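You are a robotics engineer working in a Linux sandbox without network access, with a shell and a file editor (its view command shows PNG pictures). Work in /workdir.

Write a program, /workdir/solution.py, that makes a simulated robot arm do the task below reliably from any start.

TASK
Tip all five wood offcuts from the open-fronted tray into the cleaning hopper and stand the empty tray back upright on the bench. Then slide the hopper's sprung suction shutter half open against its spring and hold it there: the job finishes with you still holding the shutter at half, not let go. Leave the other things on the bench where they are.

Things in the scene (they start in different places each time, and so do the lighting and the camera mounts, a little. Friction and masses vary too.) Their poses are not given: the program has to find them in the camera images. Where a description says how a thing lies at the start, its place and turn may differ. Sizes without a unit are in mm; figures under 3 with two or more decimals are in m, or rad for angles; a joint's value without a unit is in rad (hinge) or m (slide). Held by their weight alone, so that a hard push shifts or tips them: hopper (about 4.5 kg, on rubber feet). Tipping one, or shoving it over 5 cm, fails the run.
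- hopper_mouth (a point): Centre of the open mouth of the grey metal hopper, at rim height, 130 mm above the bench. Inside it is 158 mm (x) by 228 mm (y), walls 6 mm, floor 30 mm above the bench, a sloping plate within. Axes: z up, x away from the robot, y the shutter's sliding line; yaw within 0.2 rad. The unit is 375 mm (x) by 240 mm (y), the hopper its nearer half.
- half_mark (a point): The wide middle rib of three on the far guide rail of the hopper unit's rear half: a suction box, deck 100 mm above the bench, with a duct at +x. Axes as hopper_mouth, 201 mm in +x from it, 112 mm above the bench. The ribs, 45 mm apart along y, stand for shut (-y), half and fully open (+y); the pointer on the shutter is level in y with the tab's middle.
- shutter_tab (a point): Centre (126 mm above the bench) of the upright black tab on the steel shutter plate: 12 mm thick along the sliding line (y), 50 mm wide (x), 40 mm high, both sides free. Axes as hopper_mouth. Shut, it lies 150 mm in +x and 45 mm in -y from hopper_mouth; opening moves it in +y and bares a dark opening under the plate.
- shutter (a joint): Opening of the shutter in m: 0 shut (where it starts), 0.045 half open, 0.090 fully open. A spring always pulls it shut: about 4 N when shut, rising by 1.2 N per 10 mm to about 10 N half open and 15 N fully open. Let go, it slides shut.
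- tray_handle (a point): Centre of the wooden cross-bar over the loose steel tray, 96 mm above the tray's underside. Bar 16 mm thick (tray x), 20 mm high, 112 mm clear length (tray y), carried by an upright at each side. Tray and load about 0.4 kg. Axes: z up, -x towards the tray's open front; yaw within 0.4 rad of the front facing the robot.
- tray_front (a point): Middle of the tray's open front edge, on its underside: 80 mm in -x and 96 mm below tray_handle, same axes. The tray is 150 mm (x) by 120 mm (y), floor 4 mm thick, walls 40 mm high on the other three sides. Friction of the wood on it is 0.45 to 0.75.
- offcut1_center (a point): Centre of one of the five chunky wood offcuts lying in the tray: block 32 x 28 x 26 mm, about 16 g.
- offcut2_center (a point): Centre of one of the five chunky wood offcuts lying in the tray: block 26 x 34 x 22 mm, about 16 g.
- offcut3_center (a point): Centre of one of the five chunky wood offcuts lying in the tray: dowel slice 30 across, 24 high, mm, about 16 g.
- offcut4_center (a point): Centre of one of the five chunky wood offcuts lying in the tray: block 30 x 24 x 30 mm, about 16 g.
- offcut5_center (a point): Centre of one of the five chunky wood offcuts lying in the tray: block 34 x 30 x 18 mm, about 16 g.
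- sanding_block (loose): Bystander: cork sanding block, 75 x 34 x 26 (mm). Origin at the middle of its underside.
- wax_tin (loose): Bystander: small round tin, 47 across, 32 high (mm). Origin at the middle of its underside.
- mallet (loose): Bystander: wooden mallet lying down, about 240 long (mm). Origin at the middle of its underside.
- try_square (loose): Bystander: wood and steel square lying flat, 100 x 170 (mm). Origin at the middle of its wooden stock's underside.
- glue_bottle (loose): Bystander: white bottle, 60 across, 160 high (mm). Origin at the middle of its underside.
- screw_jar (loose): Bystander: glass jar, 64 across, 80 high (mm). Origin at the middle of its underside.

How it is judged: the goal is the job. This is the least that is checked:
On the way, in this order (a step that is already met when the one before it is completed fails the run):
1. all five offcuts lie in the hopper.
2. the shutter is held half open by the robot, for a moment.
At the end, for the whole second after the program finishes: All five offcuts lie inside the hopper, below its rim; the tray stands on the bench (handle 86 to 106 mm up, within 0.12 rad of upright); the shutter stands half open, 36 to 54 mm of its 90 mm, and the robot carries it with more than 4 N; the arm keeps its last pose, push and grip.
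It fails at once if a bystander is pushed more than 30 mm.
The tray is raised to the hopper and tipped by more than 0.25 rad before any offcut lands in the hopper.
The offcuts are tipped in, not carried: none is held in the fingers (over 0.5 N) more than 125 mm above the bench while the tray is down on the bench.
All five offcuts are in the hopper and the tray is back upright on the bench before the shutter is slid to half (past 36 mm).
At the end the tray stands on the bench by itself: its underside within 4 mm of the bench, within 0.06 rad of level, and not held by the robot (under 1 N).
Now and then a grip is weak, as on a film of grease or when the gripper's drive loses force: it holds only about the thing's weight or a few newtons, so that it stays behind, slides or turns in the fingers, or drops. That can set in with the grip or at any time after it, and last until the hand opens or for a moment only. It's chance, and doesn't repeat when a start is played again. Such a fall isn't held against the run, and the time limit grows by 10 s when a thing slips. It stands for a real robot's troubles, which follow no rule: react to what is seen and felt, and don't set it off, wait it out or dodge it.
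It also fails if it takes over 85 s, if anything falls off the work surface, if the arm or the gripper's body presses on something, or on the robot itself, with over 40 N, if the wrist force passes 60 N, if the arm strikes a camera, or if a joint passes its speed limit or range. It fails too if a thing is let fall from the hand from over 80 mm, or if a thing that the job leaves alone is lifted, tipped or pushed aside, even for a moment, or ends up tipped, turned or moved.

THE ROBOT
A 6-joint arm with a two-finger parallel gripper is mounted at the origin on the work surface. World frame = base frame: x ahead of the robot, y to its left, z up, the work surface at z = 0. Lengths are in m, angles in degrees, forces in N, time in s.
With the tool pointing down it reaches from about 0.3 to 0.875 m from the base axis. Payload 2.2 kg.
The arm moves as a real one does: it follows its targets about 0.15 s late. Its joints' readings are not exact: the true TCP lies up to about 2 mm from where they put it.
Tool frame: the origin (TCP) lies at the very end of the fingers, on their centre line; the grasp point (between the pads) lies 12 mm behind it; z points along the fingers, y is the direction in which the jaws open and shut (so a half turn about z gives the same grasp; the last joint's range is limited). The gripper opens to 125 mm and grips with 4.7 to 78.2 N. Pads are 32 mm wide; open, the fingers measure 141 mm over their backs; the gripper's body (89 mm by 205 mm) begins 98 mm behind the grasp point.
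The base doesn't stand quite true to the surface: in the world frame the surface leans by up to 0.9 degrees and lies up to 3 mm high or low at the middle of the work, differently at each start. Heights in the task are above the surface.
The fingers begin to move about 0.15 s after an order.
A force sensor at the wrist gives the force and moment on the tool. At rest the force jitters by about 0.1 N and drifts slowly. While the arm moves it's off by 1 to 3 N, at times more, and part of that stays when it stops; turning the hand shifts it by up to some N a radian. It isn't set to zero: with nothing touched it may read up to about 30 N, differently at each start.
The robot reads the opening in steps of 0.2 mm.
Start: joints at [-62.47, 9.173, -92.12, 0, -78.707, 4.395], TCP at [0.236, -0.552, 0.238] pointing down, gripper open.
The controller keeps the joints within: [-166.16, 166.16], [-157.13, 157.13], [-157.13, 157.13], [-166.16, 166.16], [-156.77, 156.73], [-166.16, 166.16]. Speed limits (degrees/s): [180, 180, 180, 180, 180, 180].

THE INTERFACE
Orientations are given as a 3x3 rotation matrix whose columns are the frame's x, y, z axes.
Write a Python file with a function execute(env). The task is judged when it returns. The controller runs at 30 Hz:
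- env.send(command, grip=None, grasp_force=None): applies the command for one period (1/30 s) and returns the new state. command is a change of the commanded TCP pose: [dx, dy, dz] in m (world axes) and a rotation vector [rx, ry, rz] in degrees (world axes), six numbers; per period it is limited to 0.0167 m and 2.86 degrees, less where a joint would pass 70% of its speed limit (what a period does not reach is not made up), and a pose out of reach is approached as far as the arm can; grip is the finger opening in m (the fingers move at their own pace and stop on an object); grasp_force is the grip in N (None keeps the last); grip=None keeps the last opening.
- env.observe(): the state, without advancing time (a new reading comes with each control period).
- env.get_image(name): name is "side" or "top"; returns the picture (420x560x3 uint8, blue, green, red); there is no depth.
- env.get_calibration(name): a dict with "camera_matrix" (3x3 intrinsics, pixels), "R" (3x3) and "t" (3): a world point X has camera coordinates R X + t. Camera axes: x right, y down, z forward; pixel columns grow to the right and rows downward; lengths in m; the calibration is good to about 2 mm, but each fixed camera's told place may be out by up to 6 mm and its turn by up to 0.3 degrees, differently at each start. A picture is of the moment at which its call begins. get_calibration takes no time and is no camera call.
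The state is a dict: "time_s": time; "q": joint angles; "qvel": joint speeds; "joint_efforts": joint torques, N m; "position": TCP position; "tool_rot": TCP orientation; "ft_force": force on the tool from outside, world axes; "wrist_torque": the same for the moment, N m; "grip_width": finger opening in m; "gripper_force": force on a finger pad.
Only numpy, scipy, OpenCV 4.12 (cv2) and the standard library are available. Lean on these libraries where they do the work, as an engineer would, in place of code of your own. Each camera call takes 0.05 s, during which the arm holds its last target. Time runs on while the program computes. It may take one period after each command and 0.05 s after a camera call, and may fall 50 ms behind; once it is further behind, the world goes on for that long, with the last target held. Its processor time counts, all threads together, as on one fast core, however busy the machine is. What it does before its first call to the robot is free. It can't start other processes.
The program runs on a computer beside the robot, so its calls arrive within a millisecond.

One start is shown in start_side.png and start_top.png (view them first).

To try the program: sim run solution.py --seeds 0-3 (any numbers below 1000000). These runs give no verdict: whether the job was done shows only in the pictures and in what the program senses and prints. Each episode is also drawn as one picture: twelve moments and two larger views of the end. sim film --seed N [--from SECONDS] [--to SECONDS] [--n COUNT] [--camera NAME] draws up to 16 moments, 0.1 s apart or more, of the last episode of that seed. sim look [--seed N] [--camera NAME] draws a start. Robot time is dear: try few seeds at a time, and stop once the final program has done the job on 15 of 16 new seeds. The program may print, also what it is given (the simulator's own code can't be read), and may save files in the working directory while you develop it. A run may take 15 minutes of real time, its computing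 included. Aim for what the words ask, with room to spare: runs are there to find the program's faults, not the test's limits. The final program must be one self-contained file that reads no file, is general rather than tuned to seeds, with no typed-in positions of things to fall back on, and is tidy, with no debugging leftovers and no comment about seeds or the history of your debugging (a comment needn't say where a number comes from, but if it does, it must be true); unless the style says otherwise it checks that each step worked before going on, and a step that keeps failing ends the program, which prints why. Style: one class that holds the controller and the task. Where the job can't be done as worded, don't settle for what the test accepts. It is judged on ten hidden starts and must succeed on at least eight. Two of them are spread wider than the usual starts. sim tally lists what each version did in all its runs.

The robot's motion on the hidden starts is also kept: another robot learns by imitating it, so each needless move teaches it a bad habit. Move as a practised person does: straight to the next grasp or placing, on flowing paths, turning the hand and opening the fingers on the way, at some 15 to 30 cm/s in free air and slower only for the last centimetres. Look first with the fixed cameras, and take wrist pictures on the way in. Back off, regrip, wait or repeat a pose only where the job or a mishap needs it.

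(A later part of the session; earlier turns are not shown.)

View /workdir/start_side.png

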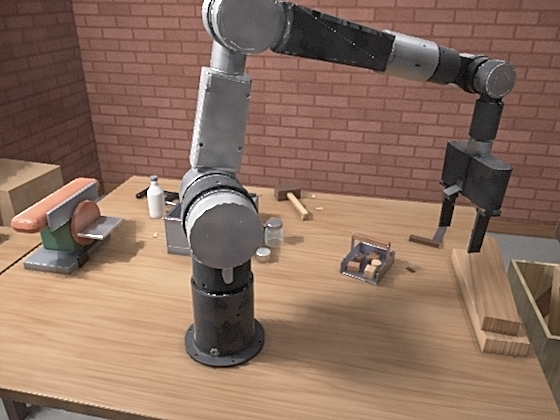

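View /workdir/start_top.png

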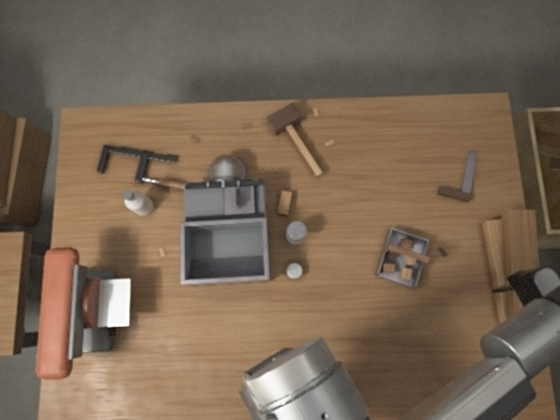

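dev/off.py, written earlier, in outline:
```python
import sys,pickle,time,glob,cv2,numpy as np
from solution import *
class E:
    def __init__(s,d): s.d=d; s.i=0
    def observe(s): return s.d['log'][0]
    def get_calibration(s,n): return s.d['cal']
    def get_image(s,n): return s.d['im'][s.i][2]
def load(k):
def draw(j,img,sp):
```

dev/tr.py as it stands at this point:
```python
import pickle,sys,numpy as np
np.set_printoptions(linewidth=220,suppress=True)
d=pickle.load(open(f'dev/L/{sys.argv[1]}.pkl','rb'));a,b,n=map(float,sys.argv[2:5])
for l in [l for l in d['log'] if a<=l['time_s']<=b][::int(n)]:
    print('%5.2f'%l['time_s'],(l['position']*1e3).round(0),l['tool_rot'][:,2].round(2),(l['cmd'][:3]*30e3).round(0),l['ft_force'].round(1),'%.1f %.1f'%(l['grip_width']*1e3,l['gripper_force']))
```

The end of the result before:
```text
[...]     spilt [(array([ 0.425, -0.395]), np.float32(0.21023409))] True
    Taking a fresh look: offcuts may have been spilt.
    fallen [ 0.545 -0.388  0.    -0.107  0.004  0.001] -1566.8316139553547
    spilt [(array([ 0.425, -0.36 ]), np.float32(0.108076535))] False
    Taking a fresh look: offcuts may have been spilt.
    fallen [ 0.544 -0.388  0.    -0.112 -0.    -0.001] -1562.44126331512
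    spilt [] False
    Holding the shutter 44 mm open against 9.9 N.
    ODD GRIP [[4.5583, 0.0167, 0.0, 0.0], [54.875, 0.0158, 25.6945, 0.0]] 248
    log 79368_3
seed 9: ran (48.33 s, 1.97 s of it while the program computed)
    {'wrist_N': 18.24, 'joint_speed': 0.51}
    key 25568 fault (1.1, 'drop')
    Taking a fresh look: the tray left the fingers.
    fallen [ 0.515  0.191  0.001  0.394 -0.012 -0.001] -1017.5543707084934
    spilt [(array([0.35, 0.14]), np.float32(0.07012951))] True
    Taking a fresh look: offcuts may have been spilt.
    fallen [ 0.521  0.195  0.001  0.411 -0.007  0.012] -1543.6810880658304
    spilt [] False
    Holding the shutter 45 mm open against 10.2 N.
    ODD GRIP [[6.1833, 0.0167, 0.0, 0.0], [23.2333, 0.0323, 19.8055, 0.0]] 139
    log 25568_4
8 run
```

```bash
cd /workdir; cat > dev/fin.py <<'E'
import sys; sys.path.insert(0,'dev')
from off import *
out=[]
for k in sys.argv[1:]:
    d,e,j=load(k); tops=[i for i in d['im'] if i[1]=='top']
    u,v=np.int32(j.pixels(j.hopper[None,:3]+[0,0,.1])[0])
    im=tops[-3][2] if not d['fault'] or len(tops)<5 else tops[-2][2]
    h=cv2.resize(im[v-42:v+42,u-55:u+55],(393,300),interpolation=cv2.INTER_CUBIC); h=np.clip(h*1.6,0,255).astype(np.uint8)
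    a=tops[-1][2].astype(float); f=tops[0][2]
    w=cv2.resize(tops[-1][2][95:320,70:500],(573,300)); cv2.putText(w,k,(5,20),0,.6,(255,255,255),2)
    out.append(np.hstack([h,w]))
mont(out,2)
E
python3 dev/fin.py 91110_4 82890_4 88806_3 57392_4 46709_4 99990_4 79368_3 25568_4; python3 dev/tr.py 91110_4 5.3 5.9 1
```

View /workdir/dev/z.png

```bash
cd /workdir; cat solution.py
```

```text
 5.33 [615. 230.  81.] [-0.01 -0.   -1.  ] [  0.   0. 215.] [-4.  -8.4 -6. ] 17.9 50.0
 5.36 [615. 230.  85.] [-0.01 -0.   -1.  ] [  0.   0. 238.] [-2.8 -9.3 -6. ] 17.9 50.0
 5.39 [615. 230.  91.] [-0.01 -0.   -1.  ] [  0.   0. 255.] [-4.2 -8.2 -6.8] 17.9 50.0
 5.42 [616. 230.  98.] [-0.01 -0.   -1.  ] [  0.   0. 266.] [-2.9 -8.  -6.3] 17.9 50.0
 5.46 [617. 231. 106.] [-0. -0. -1.] [  0.   0. 270.] [-2.3 -7.5 -4.4] 17.9 50.0
 5.49 [618. 231. 114.] [-0. -0. -1.] [  0.   0. 270.] [-2.  -7.3 -3.8] 17.9 0.0
 5.53 [619. 231. 123.] [-0. -0. -1.] [  0.   0. 270.] [-1.5 -7.8 -2.6] 17.9 0.0
 5.56 [619. 231. 131.] [-0. -0. -1.] [  0.   0. 270.] [-0.4 -7.9 -2.9] 17.9 0.0
 5.59 [619. 231. 140.] [-0. -0. -1.] [  -21.     3. -1083.] [-2.3 -6.7 -4. ] 17.9 0.0
 5.62 [620. 232. 148.] [ 0.  0. -1.] [ 0. -0. -1.] [-5.4 -7.5 -0.8] 16.9 0.0
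 5.66 [622. 233. 155.] [ 0.01  0.   -1.  ] [ 0. -0. -7.] [-1.5 -7.9  1.7] 12.0 0.0
 5.69 [624. 234. 158.] [ 0.01  0.01 -1.  ] [  0.  -0. -19.] [-0.4 -6.7  1.9] 6.1 0.0
 5.72 [623. 234. 157.] [ 0.01  0.   -1.  ] [161.  77. 819.] [-1.2 -6.3 -0.9] 3.0 0.0
 5.76 [620. 233. 154.] [ 0.  0. -1.] [0. 0. 0.] [-2.9 -6.5 -5.8] 1.6 0.0
 5.79 [618. 231. 152.] [-0. -0. -1.] [0. 0. 0.] [-4.3 -8.  -9. ] 0.8 0.0
 5.83 [617. 231. 154.] [-0. -0. -1.] [0. 0. 0.] [-5.4 -8.7 -7.6] 0.4 0.0
 5.86 [619. 232. 158.] [ 0.  0. -1.] [0. 0. 0.] [-2.8 -8.4 -3.4] 0.4 0.0
 5.89 [621. 233. 162.] [ 0.01  0.   -1.  ] [0. 0. 0.] [-2.1 -7.  -2.2] 1.6 0.0
```

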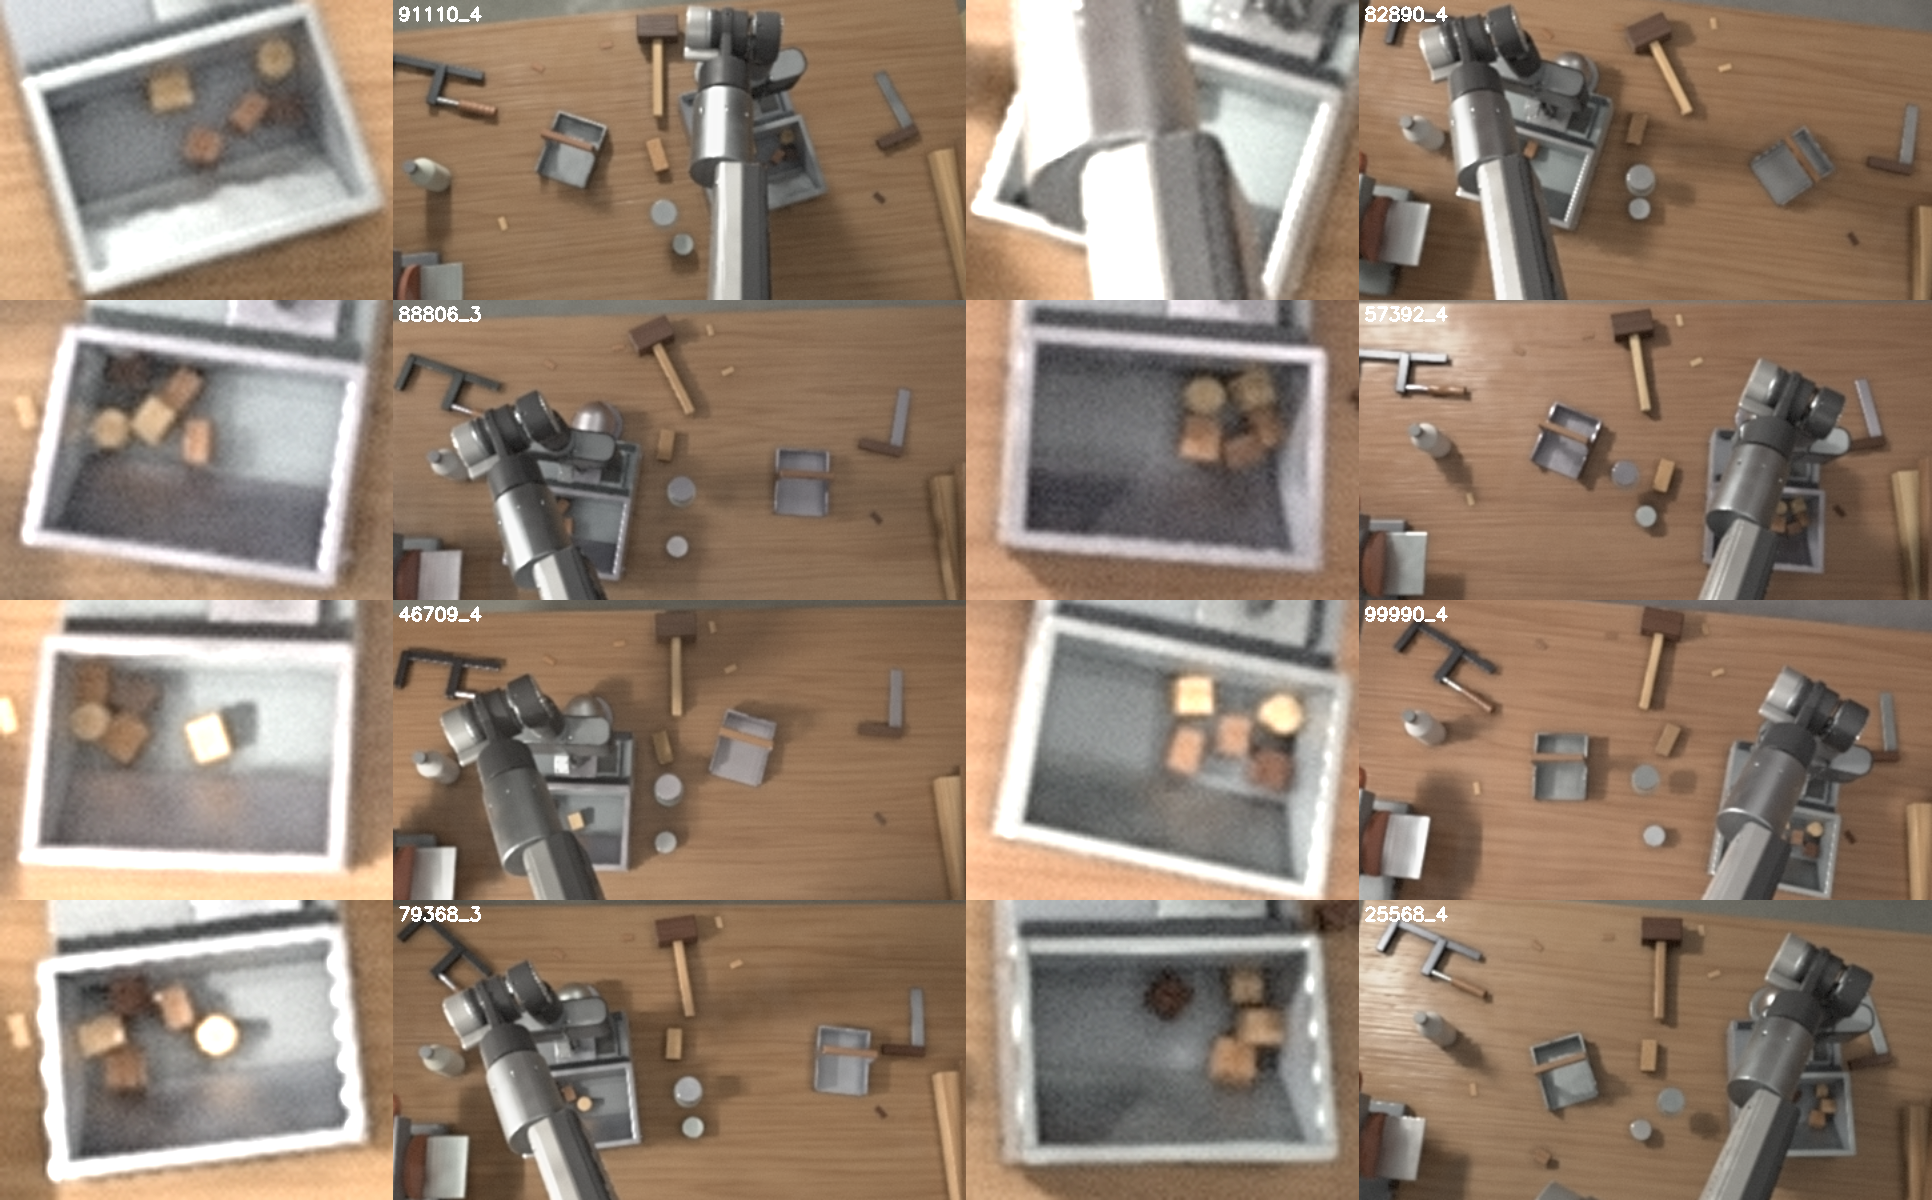

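```text
"""Tip the tray's offcuts into the hopper, stand the tray back, and hold the shutter half open.

A pose is (x, y, z, yaw, tilt, roll), in m and rad. The hand's pose is that of the TCP, with the
axes of a tray held by its bar: x along the jaws, z up the fingers. Positive tilt lowers the
tray's open front. The tray is poured along the hopper's long side, which keeps the elbow and
wrist away from their limits.
"""
from collections import deque
from itertools import product

import cv2
import numpy as np
from scipy.ndimage import map_coordinates
from scipy.optimize import differential_evolution, minimize
from scipy.spatial.transform import Rotation

# Arm and motion.
PERIOD = 1 / 30
START_TCP = (0.236, -0.552, 0.238)
SHOULDER, WRIST_TO_TCP, WRIST_REACH = (0.0, 0.0, 0.34), 0.393, 0.89
SPEED, CARRY_SPEED, DESCENT_SPEED, WARY_SPEED, TOUCH_SPEED = 0.27, 0.24, 0.16, 0.085, 0.035
TURN_RATE, LAST_JOINT_RATE, LAST_JOINT_RANGE = 1.25, 1.7, 2.8
RAMP = 0.45                 # time taken to get up to speed
BUMP, TOUCH = 15.0, 5.0     # sudden changes of the wrist force
ARM_GIVE = 0.004            # under the shutter's spring
HEIGHT, TILT, LEAN = np.array([[0, 0, 1, 0, 0, 0], [0, 0, 0, 0, 1, 0], [0, 0, 0, 0, 1, 1]])

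# Tray, in a frame on its underside below the bar.
TRAY_BODY = np.array(list(product((-0.080, 0.070), (-0.060, 0.060), (0.0, 0.040))))
TRAY_FLOOR = np.array(list(product((-0.074, 0.060), (-0.050, 0.050), (0.015,))))
TRAY_BAR = np.array(list(product((-0.008, 0.008), (-0.060, 0.060), (0.086, 0.106))))
BAR_GRIP = np.array([0.0, 0.0, 0.075])
LIP = np.array([-0.080, 0.0, 0.0]) - BAR_GRIP       # the open front edge, from the TCP
BAR_OPENING, BAR_FORCE = 0.060, 50.0
CARRY_Z, POUR_Z = 0.170, 0.150                      # heights of the lip
POUR_TILT, POUR_RATE, POUR_INSET = 0.92, 0.63, 0.040
FALLEN_TILT, FALLEN_BAR_Z = 0.65, 0.162             # of a tray that lies nose down in the hopper

# Hopper, in a frame on the bench below the middle of its mouth.
MOUTH_X, MOUTH_Y, RIM_Z, HOPPER_FLOOR_Z = 0.079, 0.114, 0.130, 0.030
HOPPER_UNIT = np.array(list(product((-0.090, 0.290), (-0.125, 0.125), (0.0, RIM_Z))))
TAB_GRIP = (0.150, -0.045, 0.120)
TAB_THICKNESS, TAB_OPENING, TAB_FORCE, HALF_OPEN = 0.012, 0.050, 30.0, 0.045

# Spilt offcuts.
OFFCUT_TOP_Z, OFFCUT_AREA = 0.024, 0.0007
OFFCUT_GRIP_Z, OFFCUT_CARRY_Z, OFFCUT_OPENING, OFFCUT_FORCE = 0.008, 0.098, 0.064, 20.0

# The grid on which the top picture is redrawn as a plan: rows along x, columns along y.
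PLAN_ORIGIN, PLAN_SHAPE, CELL = np.array([0.15, -0.65]), (170, 260), 0.005

TRIES = 3
ROUNDS = 4
TRAY_LOST, GRIP_WEAK, LANDED = "the tray left the fingers", "the grip went weak", "the tray landed"


def flat(x, y, yaw, z=0.0):
    return np.array([x, y, z, yaw, 0.0, 0.0])


def axes(pose):
    return Rotation.from_euler("ZYX", pose[3:] * [1, -1, 1]).as_matrix()


def to_world(pose, points):
    return np.asarray(points) @ axes(pose).T + pose[:3]


def to_local(pose, points):
    return (np.asarray(points) - pose[:3]) @ axes(pose)


def shifted(pose, offset):
    return np.r_[to_world(pose, offset), pose[3:]]


def progress(t, duration):
    """Share of a stroke done after time t: constant speed between two smooth ramps."""
    ramp = min(RAMP, duration / 2)
    t = np.clip(t, 0, duration)
    from_end = min(t, duration - t)
    on_ramp = min(from_end, ramp)
    share = (from_end - (on_ramp + ramp / np.pi * np.sin(np.pi * on_ramp / ramp)) / 2) / (duration - ramp)
    return share if t < duration / 2 else 1 - share


def stroke_time(start, delta, speed=SPEED):
    """Time for a stroke within the limits on speed, on turning and on the last joint."""
    goal = start + delta
    swing = np.arctan2(goal[1], goal[0]) - np.arctan2(start[1], start[0])
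    cruise = max(np.linalg.norm(delta[:3]) / speed, np.linalg.norm(delta[3:]) / TURN_RATE,
                 abs(delta[3] - swing) / LAST_JOINT_RATE)
    return cruise + RAMP if cruise > RAMP else max(2 * np.sqrt(cruise * RAMP), PERIOD)


class OffcutJob:
    """Camera, arm control and task. A step returns None if it worked, else what went wrong."""

    def __init__(self, env):
        self.env = env
        self.state = env.observe()
        self.forces = deque([self.state["ft_force"]] * 90, maxlen=90)
        self.pad_forces = deque(maxlen=3)
        calibration = env.get_calibration("top")
        self.projection = calibration["camera_matrix"] @ np.c_[calibration["R"], calibration["t"]]
        self.eye = -calibration["R"].T @ calibration["t"]

        self.look()
        self.hopper = self.find_hopper()
        self.tray = self.home = self.find_tray()
        self.loaded = True
        self.phantoms = []      # places that looked like spilt offcuts and proved empty
        self.first_colour, self.first_steel = self.colour, self.steel
        self.first_tray = self.outline(to_world(self.tray, np.vstack([TRAY_BODY, TRAY_BAR])), grow=4)

        # Of the two ways to hold the bar, use the one that suits the turn towards the hopper.
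        self.side = np.sign(self.hopper[1] - self.tray[1])
        tool_x = self.state["tool_rot"][:, 0]
        self.lookout = flat(*START_TCP[:2], np.arctan2(tool_x[1], tool_x[0]) - self.side * np.pi / 2, START_TCP[2])
        self.hand = self.lookout.copy()     # the commanded pose

    # ---------------------------------------------------------------- seeing

    def look(self):
        """Take a top picture. self.steel is 1 on grey things and 0 on wood, in light or shade."""
        image = cv2.GaussianBlur(self.env.get_image("top").astype(np.float32), (0, 0), 0.7)
        blue, _, red = cv2.split(image)
        warmth = (red - blue) / (red + blue + 10)
        bench = np.median(self.plan(warmth, 0.0))
        self.steel = np.clip((0.85 - warmth / bench) / 0.7, 0, 1)
        self.colour = np.log(image + 10)

    def pixels(self, points):
        seen = points @ self.projection[:, :3].T + self.projection[:, 3]
        return seen[:, :2] / seen[:, 2:]

    def sample(self, image, points):
        return map_coordinates(image, self.pixels(points).T[::-1], order=1, mode="nearest")

    def outline(self, points, grow=0):
        """Mask of the picture's pixels within the hull of some world points."""
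        mask = np.zeros(self.steel.shape, np.uint8)
        cv2.fillConvexPoly(mask, cv2.convexHull(np.int32(self.pixels(points) * 16)), 1, shift=4)
        return cv2.dilate(mask, None, iterations=grow) > 0

    def plan(self, image, z):
        """The picture redrawn on the plan grid, true to scale for things at height z."""
        cells = np.array([[0, CELL, PLAN_ORIGIN[0]], [CELL, 0, PLAN_ORIGIN[1]], [0, 0, z], [0, 0, 1]])
        return cv2.warpPerspective(image, self.projection @ cells, PLAN_SHAPE[::-1],
                                   flags=cv2.INTER_LINEAR | cv2.WARP_INVERSE_MAP, borderMode=cv2.BORDER_REPLICATE)

    @staticmethod
    def search(plan, boxes, yaws):
        """Best place for boxes (x from, x to, half width, sign): +1 steel, -1 wood, 0 either."""
        half = int(max(np.hypot(max(-x0, x1), y) for x0, x1, y, _ in boxes) / CELL)
        grid = np.mgrid[-half:half + 1, -half:half + 1] * CELL
        matches = []
        for yaw in yaws:
            x, y = np.tensordot(axes(flat(0, 0, -yaw))[:2, :2], grid, 1)
            template = np.zeros(x.shape, np.float32)
            for x0, x1, half_width, sign in boxes:
                template[(x > x0) & (x < x1) & (abs(y) < half_width)] = sign
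            template[template > 0] /= np.sum(template > 0)
            template[template < 0] /= np.sum(template < 0)
            _, score, _, cell = cv2.minMaxLoc(cv2.filter2D(plan, -1, template))
            matches.append((flat(*(PLAN_ORIGIN + CELL * np.array(cell[::-1])), yaw), score))
        return max(matches, key=lambda match: match[1])

    def fit_edges(self, image, pose, edges):
        """Slide and turn a pose until the picture darkens most across edges (from, to, normal)."""
        points = np.vstack([np.linspace(a, b, 30) for a, b, _ in edges])
        normals = np.repeat([(*normal, 0) for _, _, normal in edges], 30, axis=0)
        signs = np.repeat([1, -1], len(points)) / len(points)
        best = pose[[0, 1, 3]]
        for gap in (0.006, 0.003):
            pairs = np.vstack([points + gap * normals, points - gap * normals])
            simplex = best + np.vstack([np.zeros(3), np.diag([gap, gap, 8 * gap])])
            fit = minimize(lambda p: signs @ self.sample(image, to_world(flat(*p), pairs)), best,
                           method="Nelder-Mead", options=dict(xatol=3e-4, fatol=1e-3, initial_simplex=simplex))
            best = fit.x
        return flat(*best), -fit.fun

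    def find_hopper(self):
        """The big steel box, placed finely by its bright rim round the dark mouth."""
        boxes = [(-0.125, 0.205, 0.16, -1), (-0.090, 0.205, 0.12, 1)]
        pose, score = self.search(self.plan(self.steel, 0.11), boxes, np.arange(-0.6, 0.61, 0.06))
        rim = [((s * MOUTH_X, -0.105, RIM_Z), (s * MOUTH_X, 0.105, RIM_Z), (-s, 0)) for s in (-1, 1)]
        rim += [((-0.07, s * MOUTH_Y, RIM_Z), (0.07, s * MOUTH_Y, RIM_Z), (0, -s)) for s in (-1, 1)]
        pose, contrast = self.fit_edges(self.colour.mean(axis=2), pose, rim)
        if score < 0.5 or contrast < 0.06:
            raise RuntimeError("the hopper is not to be seen")
        return pose

    def fit_standing_tray(self, pose):
        """Fit the outline of an upright tray: a wall shows its foot if it faces the camera."""
        eye = to_local(pose, self.eye)
        z = 0.0 if eye[0] > 0.07 else 0.04
        edges = [((-0.08, -0.055, 0.002), (-0.08, 0.055, 0.002), (-1, 0)),
                 ((0.07, -0.055, z), (0.07, 0.055, z), (1, 0))]
        for s in (-1, 1):
            z = 0.0 if s * eye[1] > 0.06 else 0.04
            edges.append(((-0.075, s * 0.06, z), (0.065, s * 0.06, z), (0, s)))
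        return self.fit_edges(self.steel, pose, edges)

    def find_tray(self):
        """The steel frame of the tray's size, with its open front the side nearer the robot."""
        boxes = [(-0.10, 0.09, 0.08, -1), (-0.08, 0.07, 0.06, 1), (-0.068, 0.05, 0.048, 0)]
        steel = self.steel * ~self.outline(to_world(self.hopper, HOPPER_UNIT))
        for _ in range(2 * TRIES):
            pose, _ = self.search(self.plan(steel, 0.02), boxes, np.arange(-1.5, 1.51, 0.1))
            steel = steel * ~self.outline(to_world(pose, TRAY_BODY), grow=3)
            pose, contrast = self.fit_standing_tray(pose)
            if contrast > 0.3 and 0.3 < np.linalg.norm(pose[:2]) < 0.875:
                return pose
        raise RuntimeError("the tray is not to be seen")

    def find_tray_in_hopper(self):
        """A tray that fell into the hopper lies nose down, with its bar near the middle of the mouth."""
        middle = to_world(self.hopper, list(product((-0.09, 0.09), (-0.06, 0.06), (FALLEN_BAR_Z,))))
        plan = self.plan((1 - self.steel) * self.outline(middle), FALLEN_BAR_Z)
        boxes = [(-0.030, 0.030, 0.06, -1), (-0.010, 0.010, 0.06, 1)]
        bar, score = self.search(plan, boxes, self.hopper[3] - self.side * np.pi / 2 + np.arange(-0.3, 0.31, 0.05))
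        print("bar", bar, score)
        if score < 0.3:
            raise RuntimeError("the fallen tray is not to be seen")
        return shifted(bar + HEIGHT * FALLEN_BAR_Z + TILT * FALLEN_TILT, -TRAY_BAR.mean(axis=0))

    def find_fallen_tray(self, near):
        """The pose at which the tray's body and bar best explain what is new since the first picture."""
        background = self.first_steel * ~self.first_tray
        body_gain = np.maximum((1 - background) * (2 * self.steel - 1), -0.4)
        bar_gain = 2 * background * (1 - 2 * self.steel)

        def on_bench(p):
            pose = shifted(np.r_[p[:2], 0.0, p[2:]], -BAR_GRIP)
            return pose - HEIGHT * to_world(pose, TRAY_BODY)[:, 2].min()

        def misfit(p):
            corners = to_world(on_bench(p), np.vstack([TRAY_BODY, TRAY_BAR]))
            body, bar = self.outline(corners[:8]), self.outline(corners[8:])
            return 50 * abs(p[3]) + 200 * abs(p[4]) - body_gain[body & ~bar].sum() - bar_gain[bar].sum()

        around = self.outline(near[:3] * [1, 1, 0] + list(product((-0.25, 0.25), (-0.25, 0.25), (0,))))
        if self.area(around & (body_gain > 0.5)) < 0.005:
            return self.find_tray_in_hopper()
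        guess, span = np.r_[near[[0, 1, 3]], 0, 0], np.array([0.18, 0.18, 0.9, 1.0, 0.6])
        fit = differential_evolution(misfit, np.c_[guess - span, guess + span], popsize=14, maxiter=60,
                                     tol=0.002, polish=False, seed=0)
        pose = on_bench(fit.x)
        print("fallen", pose.round(3), fit.fun)
        return self.fit_standing_tray(pose)[0] if np.hypot(*pose[4:]) < 0.13 else pose

    def area(self, mask):
        """Area that a mask of the picture covers just above the bench, in m^2."""
        return np.sum(self.plan(np.float32(mask), 0.03)) * CELL ** 2

    def wood_in_tray(self):
        floor = self.outline(to_world(self.tray, TRAY_FLOOR)) & ~self.outline(to_world(self.tray, TRAY_BAR), grow=2)
        return self.area(floor & (self.steel < 0.35))

    def wood_in_hopper(self):
        mouth = list(product((-MOUTH_X, MOUTH_X), (-MOUTH_Y, MOUTH_Y), (RIM_Z,)))
        return self.area(self.outline(to_world(self.hopper, mouth)) & (self.steel < 0.35))

    @staticmethod
    def unlike(colour, ground):
        """How far two log-colour pictures differ other than by shade, which darkens and warms."""
        blue, green, red = cv2.split(colour - ground)
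        lighter = (blue + green + red) / 3
        redder = 3 * (red - green) - 2 * (green - blue)
        cooler = np.maximum(2 * (blue - red) + 0.2 * np.maximum(-lighter, 0), 0)
        return np.sqrt((0.6 * np.maximum(lighter, 0)) ** 2 + redder ** 2 + (0.5 * cooler) ** 2)

    def unlike_bench(self, colour, steel):
        wood = np.float32(steel < 0.3)[..., None]
        return self.unlike(colour, cv2.blur(colour * wood, (41, 41)) / (cv2.blur(wood, (41, 41))[..., None] + 1e-6))

    def bystanders(self):
        """Mask of all that was on the bench in the first picture, except the tray."""
        things = (self.unlike_bench(self.first_colour, self.first_steel) > 0.15) & ~self.first_tray
        return cv2.morphologyEx(np.uint8(things), cv2.MORPH_OPEN, np.ones((3, 3))) > 0

    def find_spilt_offcuts(self):
        """Wooden lumps that differ both from the bench round them and from the first picture."""
        exposure = np.median(self.colour - self.first_colour, axis=(0, 1))
        new = np.minimum(self.unlike(self.colour - exposure, self.first_colour), self.unlike_bench(self.colour, self.steel))
        new *= cv2.dilate(np.uint8(self.bystanders() | (self.steel > 0.85)), None, iterations=2) == 0
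        for thing in (to_world(self.tray, TRAY_BODY), to_world(self.tray, TRAY_BAR), to_world(self.hopper, HOPPER_UNIT)):
            new *= ~self.outline(thing, grow=2)
        circle = [(0.22 * np.cos(a), 0.22 * np.sin(a), 0) for a in np.arange(12) * np.pi / 6]
< truncated lines 291-362 >
...oss), (down_at, t_down, down)], grip=grip)
        if not trouble and not self.wait(0.3, until=self.arrived):
            self.hand = self.measured_hand()    # the controller cut some commands short
            trouble = self.move(goal, WARY_SPEED)
        return trouble

    def arrived(self):
        error = self.measured_hand() - self.hand
        return np.linalg.norm(error[:3]) < 0.005 and np.linalg.norm(error[3:]) < 0.04

    def close(self, force, least, most):
        """Grip a thing between least and most wide, anew if the grip is weak; tell whether it holds."""
        for _ in range(TRIES):
            self.wait(0.8, 0.0, force, until=lambda: self.state["gripper_force"] > 0.8 * force)
            if not least < self.state["grip_width"] < most:
                break
            if self.state["gripper_force"] > 0.8 * force:
                return True
            print("The grip is weak; gripping again.")
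            self.release(self.state["grip_width"] + 0.020)
        return False

    def release(self, opening):
        free = min(self.state["grip_width"] + 0.008, opening - 0.002)
        self.wait(0.6, opening, until=lambda: self.state["grip_width"] > free)

    def can_turn_to(self, pose):
        """Whether the last joint has the range for a pose of the hand."""
        return abs(np.arctan2(pose[1], pose[0]) - pose[3] - self.side * np.pi / 2) < LAST_JOINT_RANGE

    # ---------------------------------------------------------------- the tray

    def tray_lost(self):
        if self.state["grip_width"] < 0.010:
            return TRAY_LOST

    def grip_failing(self):
        """A dip of a period or two lets the bar slide only a few mm; a longer one needs a new grip."""
        return self.tray_lost() or (GRIP_WEAK if max(self.pad_forces) < 0.7 * BAR_FORCE else None)

    def pouring_pose(self):
        """The lip over the mouth, pointing along it, or somewhat towards the robot if reach is short."""
        for skew in np.arange(0, 0.5, 0.05):
            lip = to_world(self.hopper, (0.003 + 0.03 * skew, -self.side * POUR_INSET, POUR_Z))
            pose = np.r_[lip, self.hopper[3] - self.side * (np.pi / 2 - skew), POUR_TILT, 0]
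            wrist = to_world(pose, -LIP + [0, 0, WRIST_TO_TCP])
            if np.linalg.norm(wrist - SHOULDER) < WRIST_REACH:
                break
        return pose

    def is_over(self, tray):
        return np.linalg.norm(self.hand[:2] - to_world(tray, BAR_GRIP)[:2]) < 0.02

    def grasp_tray(self):
        grasp = shifted(self.tray, BAR_GRIP)
        if not self.can_turn_to(grasp):
            raise RuntimeError("the tray lies turned too far for the wrist")
        if self.is_over(self.tray):
            trouble = self.move(grasp, WARY_SPEED, BAR_OPENING)
        else:
            trouble = self.reach(grasp, grasp[2] + 0.05, BAR_OPENING, wary=self.tray is not self.home)
        if trouble:
            return trouble
        if not self.close(BAR_FORCE, 0.012, 0.028):
            return "no firm grip on the bar"
        if np.linalg.norm(self.force_step()) > TOUCH:   # a wedged tray can't centre itself: yield to it
            self.send(self.measured_hand())
            self.wait(0.6)

    def in_hopper(self, point, margin=0.0):
        local = to_local(self.hopper, point)
        return np.all((local > HOPPER_UNIT[0] - margin) & (local < HOPPER_UNIT[-1] + margin), axis=-1)

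    def pour(self):
        """Lift the tray, carry it over and tip it about its lip."""
        lip = shifted(self.hand, LIP)
        up = HEIGHT * (CARRY_Z - lip[2])
        if not self.in_hopper(lip[:3]):
            up -= LEAN * lip
        t_up = stroke_time(lip, up)
        rest = self.pouring_pose() - lip - up
        tip = rest * (HEIGHT + LEAN)
        across = rest - tip
        across_at, t_across = t_up - RAMP, stroke_time(lip, across, CARRY_SPEED)
        tip_at = max(across_at + t_across - 0.35, t_up)
        strokes = [(0, t_up, up), (across_at, t_across, across), (tip_at, RAMP + abs(tip[4]) / POUR_RATE, tip)]
        trouble = self.glide(strokes, LIP, until=self.grip_failing) or self.wait(0.5, until=self.grip_failing)
        self.loaded = bool(trouble)
        return trouble

    def stand_tray(self, place):
        """Carry the tray to a place, lower it until it touches, and let go."""
        lip, grasp = shifted(self.hand, LIP), shifted(place, BAR_GRIP)
        goal = shifted(grasp, LIP) + HEIGHT * 0.022
        if self.is_over(place):
            goal[2] = min(goal[2], lip[2])
            strokes = [(0, stroke_time(lip, goal - lip, DESCENT_SPEED), goal - lip)]
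        else:
            rise, down = HEIGHT * (CARRY_Z - lip[2]), HEIGHT * (goal[2] - CARRY_Z)
            level = -LEAN * lip
            across = goal - lip - rise - level - down
            t_rise, t_level = stroke_time(lip, rise), stroke_time(lip, level)
            t_across, t_down = stroke_time(lip, across, CARRY_SPEED), stroke_time(lip, down, DESCENT_SPEED)
            level_at = max(t_rise - 0.5, 0)
            across_at = level_at + 0.5 * t_level
            strokes = [(0, t_rise, rise), (level_at, t_level, level), (across_at, t_across, across),
                       (across_at + t_across - RAMP, t_down, down)]
        feel_at = max(strokes[-1][0] + strokes[-1][1] - RAMP, 0)
        strokes.append((feel_at, RAMP + 0.055 / TOUCH_SPEED, HEIGHT * -0.055))

        def landed():
            height = self.state["position"][2] - grasp[2]
            if not self.is_over(place) or height > 0.035:
                return self.tray_lost()
            # A weak grip lets the bar slide, so that the landing can't be felt.
            if self.force_step()[2] > TOUCH or (self.grip_failing() and height < 0.002):
                return LANDED
            return self.tray_lost()

        outcome = self.glide(strokes, LIP, until=landed)
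        if outcome == TRAY_LOST:
            return outcome
        if outcome != LANDED:
            raise RuntimeError(f"the tray cannot be stood down: {outcome or 'no bench was felt'}")
        self.tray = place
        self.wait(PERIOD, BAR_OPENING)
        self.look()     # the hopper is in full view while the fingers open
        self.release(BAR_OPENING)

    def empty_tray(self):
        """Take the tray, pour it if it is loaded and stand it down; grip anew if the grip fails."""
        for _ in range(TRIES):
            if trouble := self.grasp_tray():
                return trouble
            grip_z = self.hand[2]
            trouble = self.pour() if self.loaded else None
            place = self.tray if trouble and self.is_over(self.tray) else self.home
            if trouble == TRAY_LOST or self.stand_tray(place) == TRAY_LOST:
                if not self.is_over(self.tray) or self.hand[2] > grip_z + 0.07:
                    self.tray = shifted(self.hand, -BAR_GRIP)
                    return TRAY_LOST
                self.release(BAR_OPENING)
                trouble = "it stayed behind"
            if not trouble:
                return None
            print(f"Gripping the tray again: {trouble}.")
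        return "the grip on the tray keeps failing"

    def check_hopper(self):
        if self.wood_in_hopper() < 2.5 * OFFCUT_AREA:
            return "too little wood is seen in the hopper"

    def check_tray(self):
        self.look()
        self.tray, contrast = self.fit_standing_tray(self.home)
        if contrast < 0.25 or np.linalg.norm(self.tray[:2] - self.home[:2]) > 0.03:
            return "the tray does not stand where it was put"
        if self.wood_in_tray() > 0.4 * OFFCUT_AREA:
            return "the tray is not empty"

    # ---------------------------------------------------------------- after a mishap

    def survey(self):
        """Clear the camera's view and find the tray; return the offcuts seen lying on the bench."""
        self.release(max(BAR_OPENING, self.state["grip_width"]))
        if trouble := self.reach(self.lookout, min(self.hand[2] + 0.12, 0.28)):
            raise RuntimeError(trouble)
        self.look()
        self.tray = self.find_fallen_tray(self.tray)
        if not self.tray[4:].any() and np.linalg.norm(self.tray[:2] - self.home[:2]) < 0.12:
            self.home = self.tray
        spilt = self.find_spilt_offcuts()
        print("spilt", self.dbg, self.loaded)
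        return spilt

    def offcut_grasp(self, offcut, others):
        """The grasp with most room round the fingers that keeps the hand off the hopper, or None."""
        fingers = list(product((-0.040, -0.032, -0.024, 0.024, 0.032, 0.040), (-0.018, 0, 0.018), (0.012,)))
        body = list(product(np.linspace(-0.105, 0.105, 8), (-0.045, 0, 0.045), (0.110,)))
        obstacles = np.maximum(self.steel, 3 * np.float32(self.bystanders()))
        options = []
        for turn, roll in product(np.arange(-12, 13) * np.pi / 12, (0.0, -0.5, 0.5)):
            grasp = offcut + [0, 0, OFFCUT_GRIP_Z + 0.012 * abs(roll), turn, 0, roll]
            tips = to_world(grasp, fingers)
            crowding = self.sample(obstacles, tips).mean() + sum(
                np.mean(np.linalg.norm(tips[:, :2] - other[:2], axis=1) < 0.02) for other in others)
            if crowding < 0.2 and self.can_turn_to(grasp) and not self.in_hopper(to_world(grasp, body), 0.015).any():
                awkward = 0.2 * abs(roll) + 0.02 * abs(grasp[3] - self.tray[3])
                options.append((crowding + awkward, grasp))
        return min(options, key=lambda option: option[0])[1] if options else None

    def refill_tray(self, spilt):
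        """Lay offcuts on the barest spots of the tray, passing low and on their own side of the bar."""
        spots = [shifted(self.tray, (x, y, 0.030)) for x in (-0.042, 0.038) for y in (-0.018, 0.018)]
        patch = list(product((-0.015, 0.015), (-0.015, 0.015), (-0.015,)))
        bare = [self.steel[self.outline(to_world(spot, patch))].mean() for spot in spots]
        for offcut in spilt:
            grasp = self.offcut_grasp(offcut, [other for other in spilt if other is not offcut])
            if grasp is None:
                continue
            x, y, _ = to_local(self.tray, offcut[:3])
            choice = max((0, 1) if x < 0 else (2, 3), key=bare.__getitem__)
            drop = spots[choice] + HEIGHT * 0.014 * (bare[choice] < 0.6)
            yaws = [yaw for yaw in drop[3] + np.array([-1, 1]) * np.pi / 2 if self.can_turn_to(flat(*drop[:2], yaw))]
            drop[3] = min(yaws, key=lambda yaw: abs(yaw - grasp[3]))
            beside = flat(*to_world(self.tray, (np.copysign(max(abs(x), 0.065), x), y, 0))[:2], drop[3], OFFCUT_CARRY_Z)
            if self.in_hopper(np.linspace(beside[:3], drop[:3], 12), 0.02).any():
                continue
            if self.reach(grasp, 0.16, OFFCUT_OPENING, wary=True) or not self.close(OFFCUT_FORCE, 0.014, 0.048):
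                if self.state["grip_width"] < 0.005:
                    self.phantoms.append(offcut)
            elif not (self.move(grasp + HEIGHT * (OFFCUT_CARRY_Z - grasp[2])) or self.move(beside)):
                self.reach(drop, OFFCUT_CARRY_Z, wary=True)     # may stop early, on another offcut
                bare[choice] -= 1
                self.loaded = True
            self.release(self.state["grip_width"] + 0.012)
            self.move(self.hand + HEIGHT * (0.13 - self.hand[2]))

    # ---------------------------------------------------------------- the shutter

    def reach_tab(self):
        grasp = shifted(self.hopper, TAB_GRIP)
        grasp[3] -= self.side * np.pi / 2
        return self.reach(grasp, 0.19, TAB_OPENING)

    def hold_shutter_half_open(self):
        """Feel the tab with the trailing finger, then slide it on by half its travel while closing on it."""
        line = np.r_[axes(self.hopper)[:, 1], 0, 0, 0]

        def finger():
            return self.state["position"] @ line[:3] - self.state["grip_width"] / 2

        free_force = np.mean(np.array(self.forces)[-3:], axis=0)
        for _ in range(round(0.040 / TOUCH_SPEED / PERIOD)):
            self.send(self.hand + line * TOUCH_SPEED * PERIOD)
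            if self.state["gripper_force"] > 0.4:
                break
        else:
            raise RuntimeError("the shutter's tab was not felt")
        half = finger() + HALF_OPEN
        travel = half + TAB_THICKNESS / 2 + ARM_GIVE - self.hand[:3] @ line[:3]
        start, steps = self.hand, round(2 * travel / TOUCH_SPEED / PERIOD)
        for share in np.linspace(0, 1, steps + 1)[1:]:
            self.send(start + line * travel * share * (2 - share), TAB_OPENING * (1 - share), TAB_FORCE)
            if trouble := self.bumped():
                raise RuntimeError(f"the shutter jams: {trouble}")

        for _ in range(2 * TRIES):
            self.wait(0.4)
            pinched = abs(self.state["grip_width"] - TAB_THICKNESS) < 0.003 and self.state["gripper_force"] > 0.5 * TAB_FORCE
            short = half - finger()
            pull = (free_force - self.state["ft_force"]) @ line[:3]
            if not pinched:
                print("The grip on the tab is weak; gripping it again.")
                self.release(min(self.state["grip_width"] + 0.012, 0.12))
                self.close(TAB_FORCE, 0.009, 0.015)
            elif abs(short) > 0.003:
                self.move(self.hand + line * short, TOUCH_SPEED)
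            elif pull < 4.0:
                raise RuntimeError("the shutter's spring is not felt")
            else:
                print(f"Holding the shutter {1000 * (HALF_OPEN - short):.0f} mm open against {pull:.1f} N.")
                return
        raise RuntimeError("the shutter cannot be held at half")

    # ---------------------------------------------------------------- the job

    def run(self):
        may_have_spilt = False
        for _ in range(ROUNDS):
            trouble = self.empty_tray() if self.loaded or self.tray is not self.home else None
            may_have_spilt |= trouble == TRAY_LOST and self.loaded
            if not (trouble or may_have_spilt):
                trouble = self.check_hopper() or self.reach_tab() or self.check_tray()
                if not trouble:
                    break
            print(f"Taking a fresh look: {trouble or 'offcuts may have been spilt'}.")
            spilt = self.survey()
            if self.tray is self.home:
                self.loaded |= self.wood_in_tray() > 0.4 * OFFCUT_AREA
                if spilt:
                    may_have_spilt = True
                    self.refill_tray(spilt)
                elif not self.loaded:
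                    if trouble := self.check_hopper() or self.reach_tab():
                        raise RuntimeError(trouble)
                    break
        else:
            raise RuntimeError("could not get all offcuts into the hopper and the tray back on the bench")
        self.hold_shutter_half_open()


def execute(env):
    try:
        OffcutJob(env).run()
    except RuntimeError as reason:
        print(f"Stopped: {reason}.")
```

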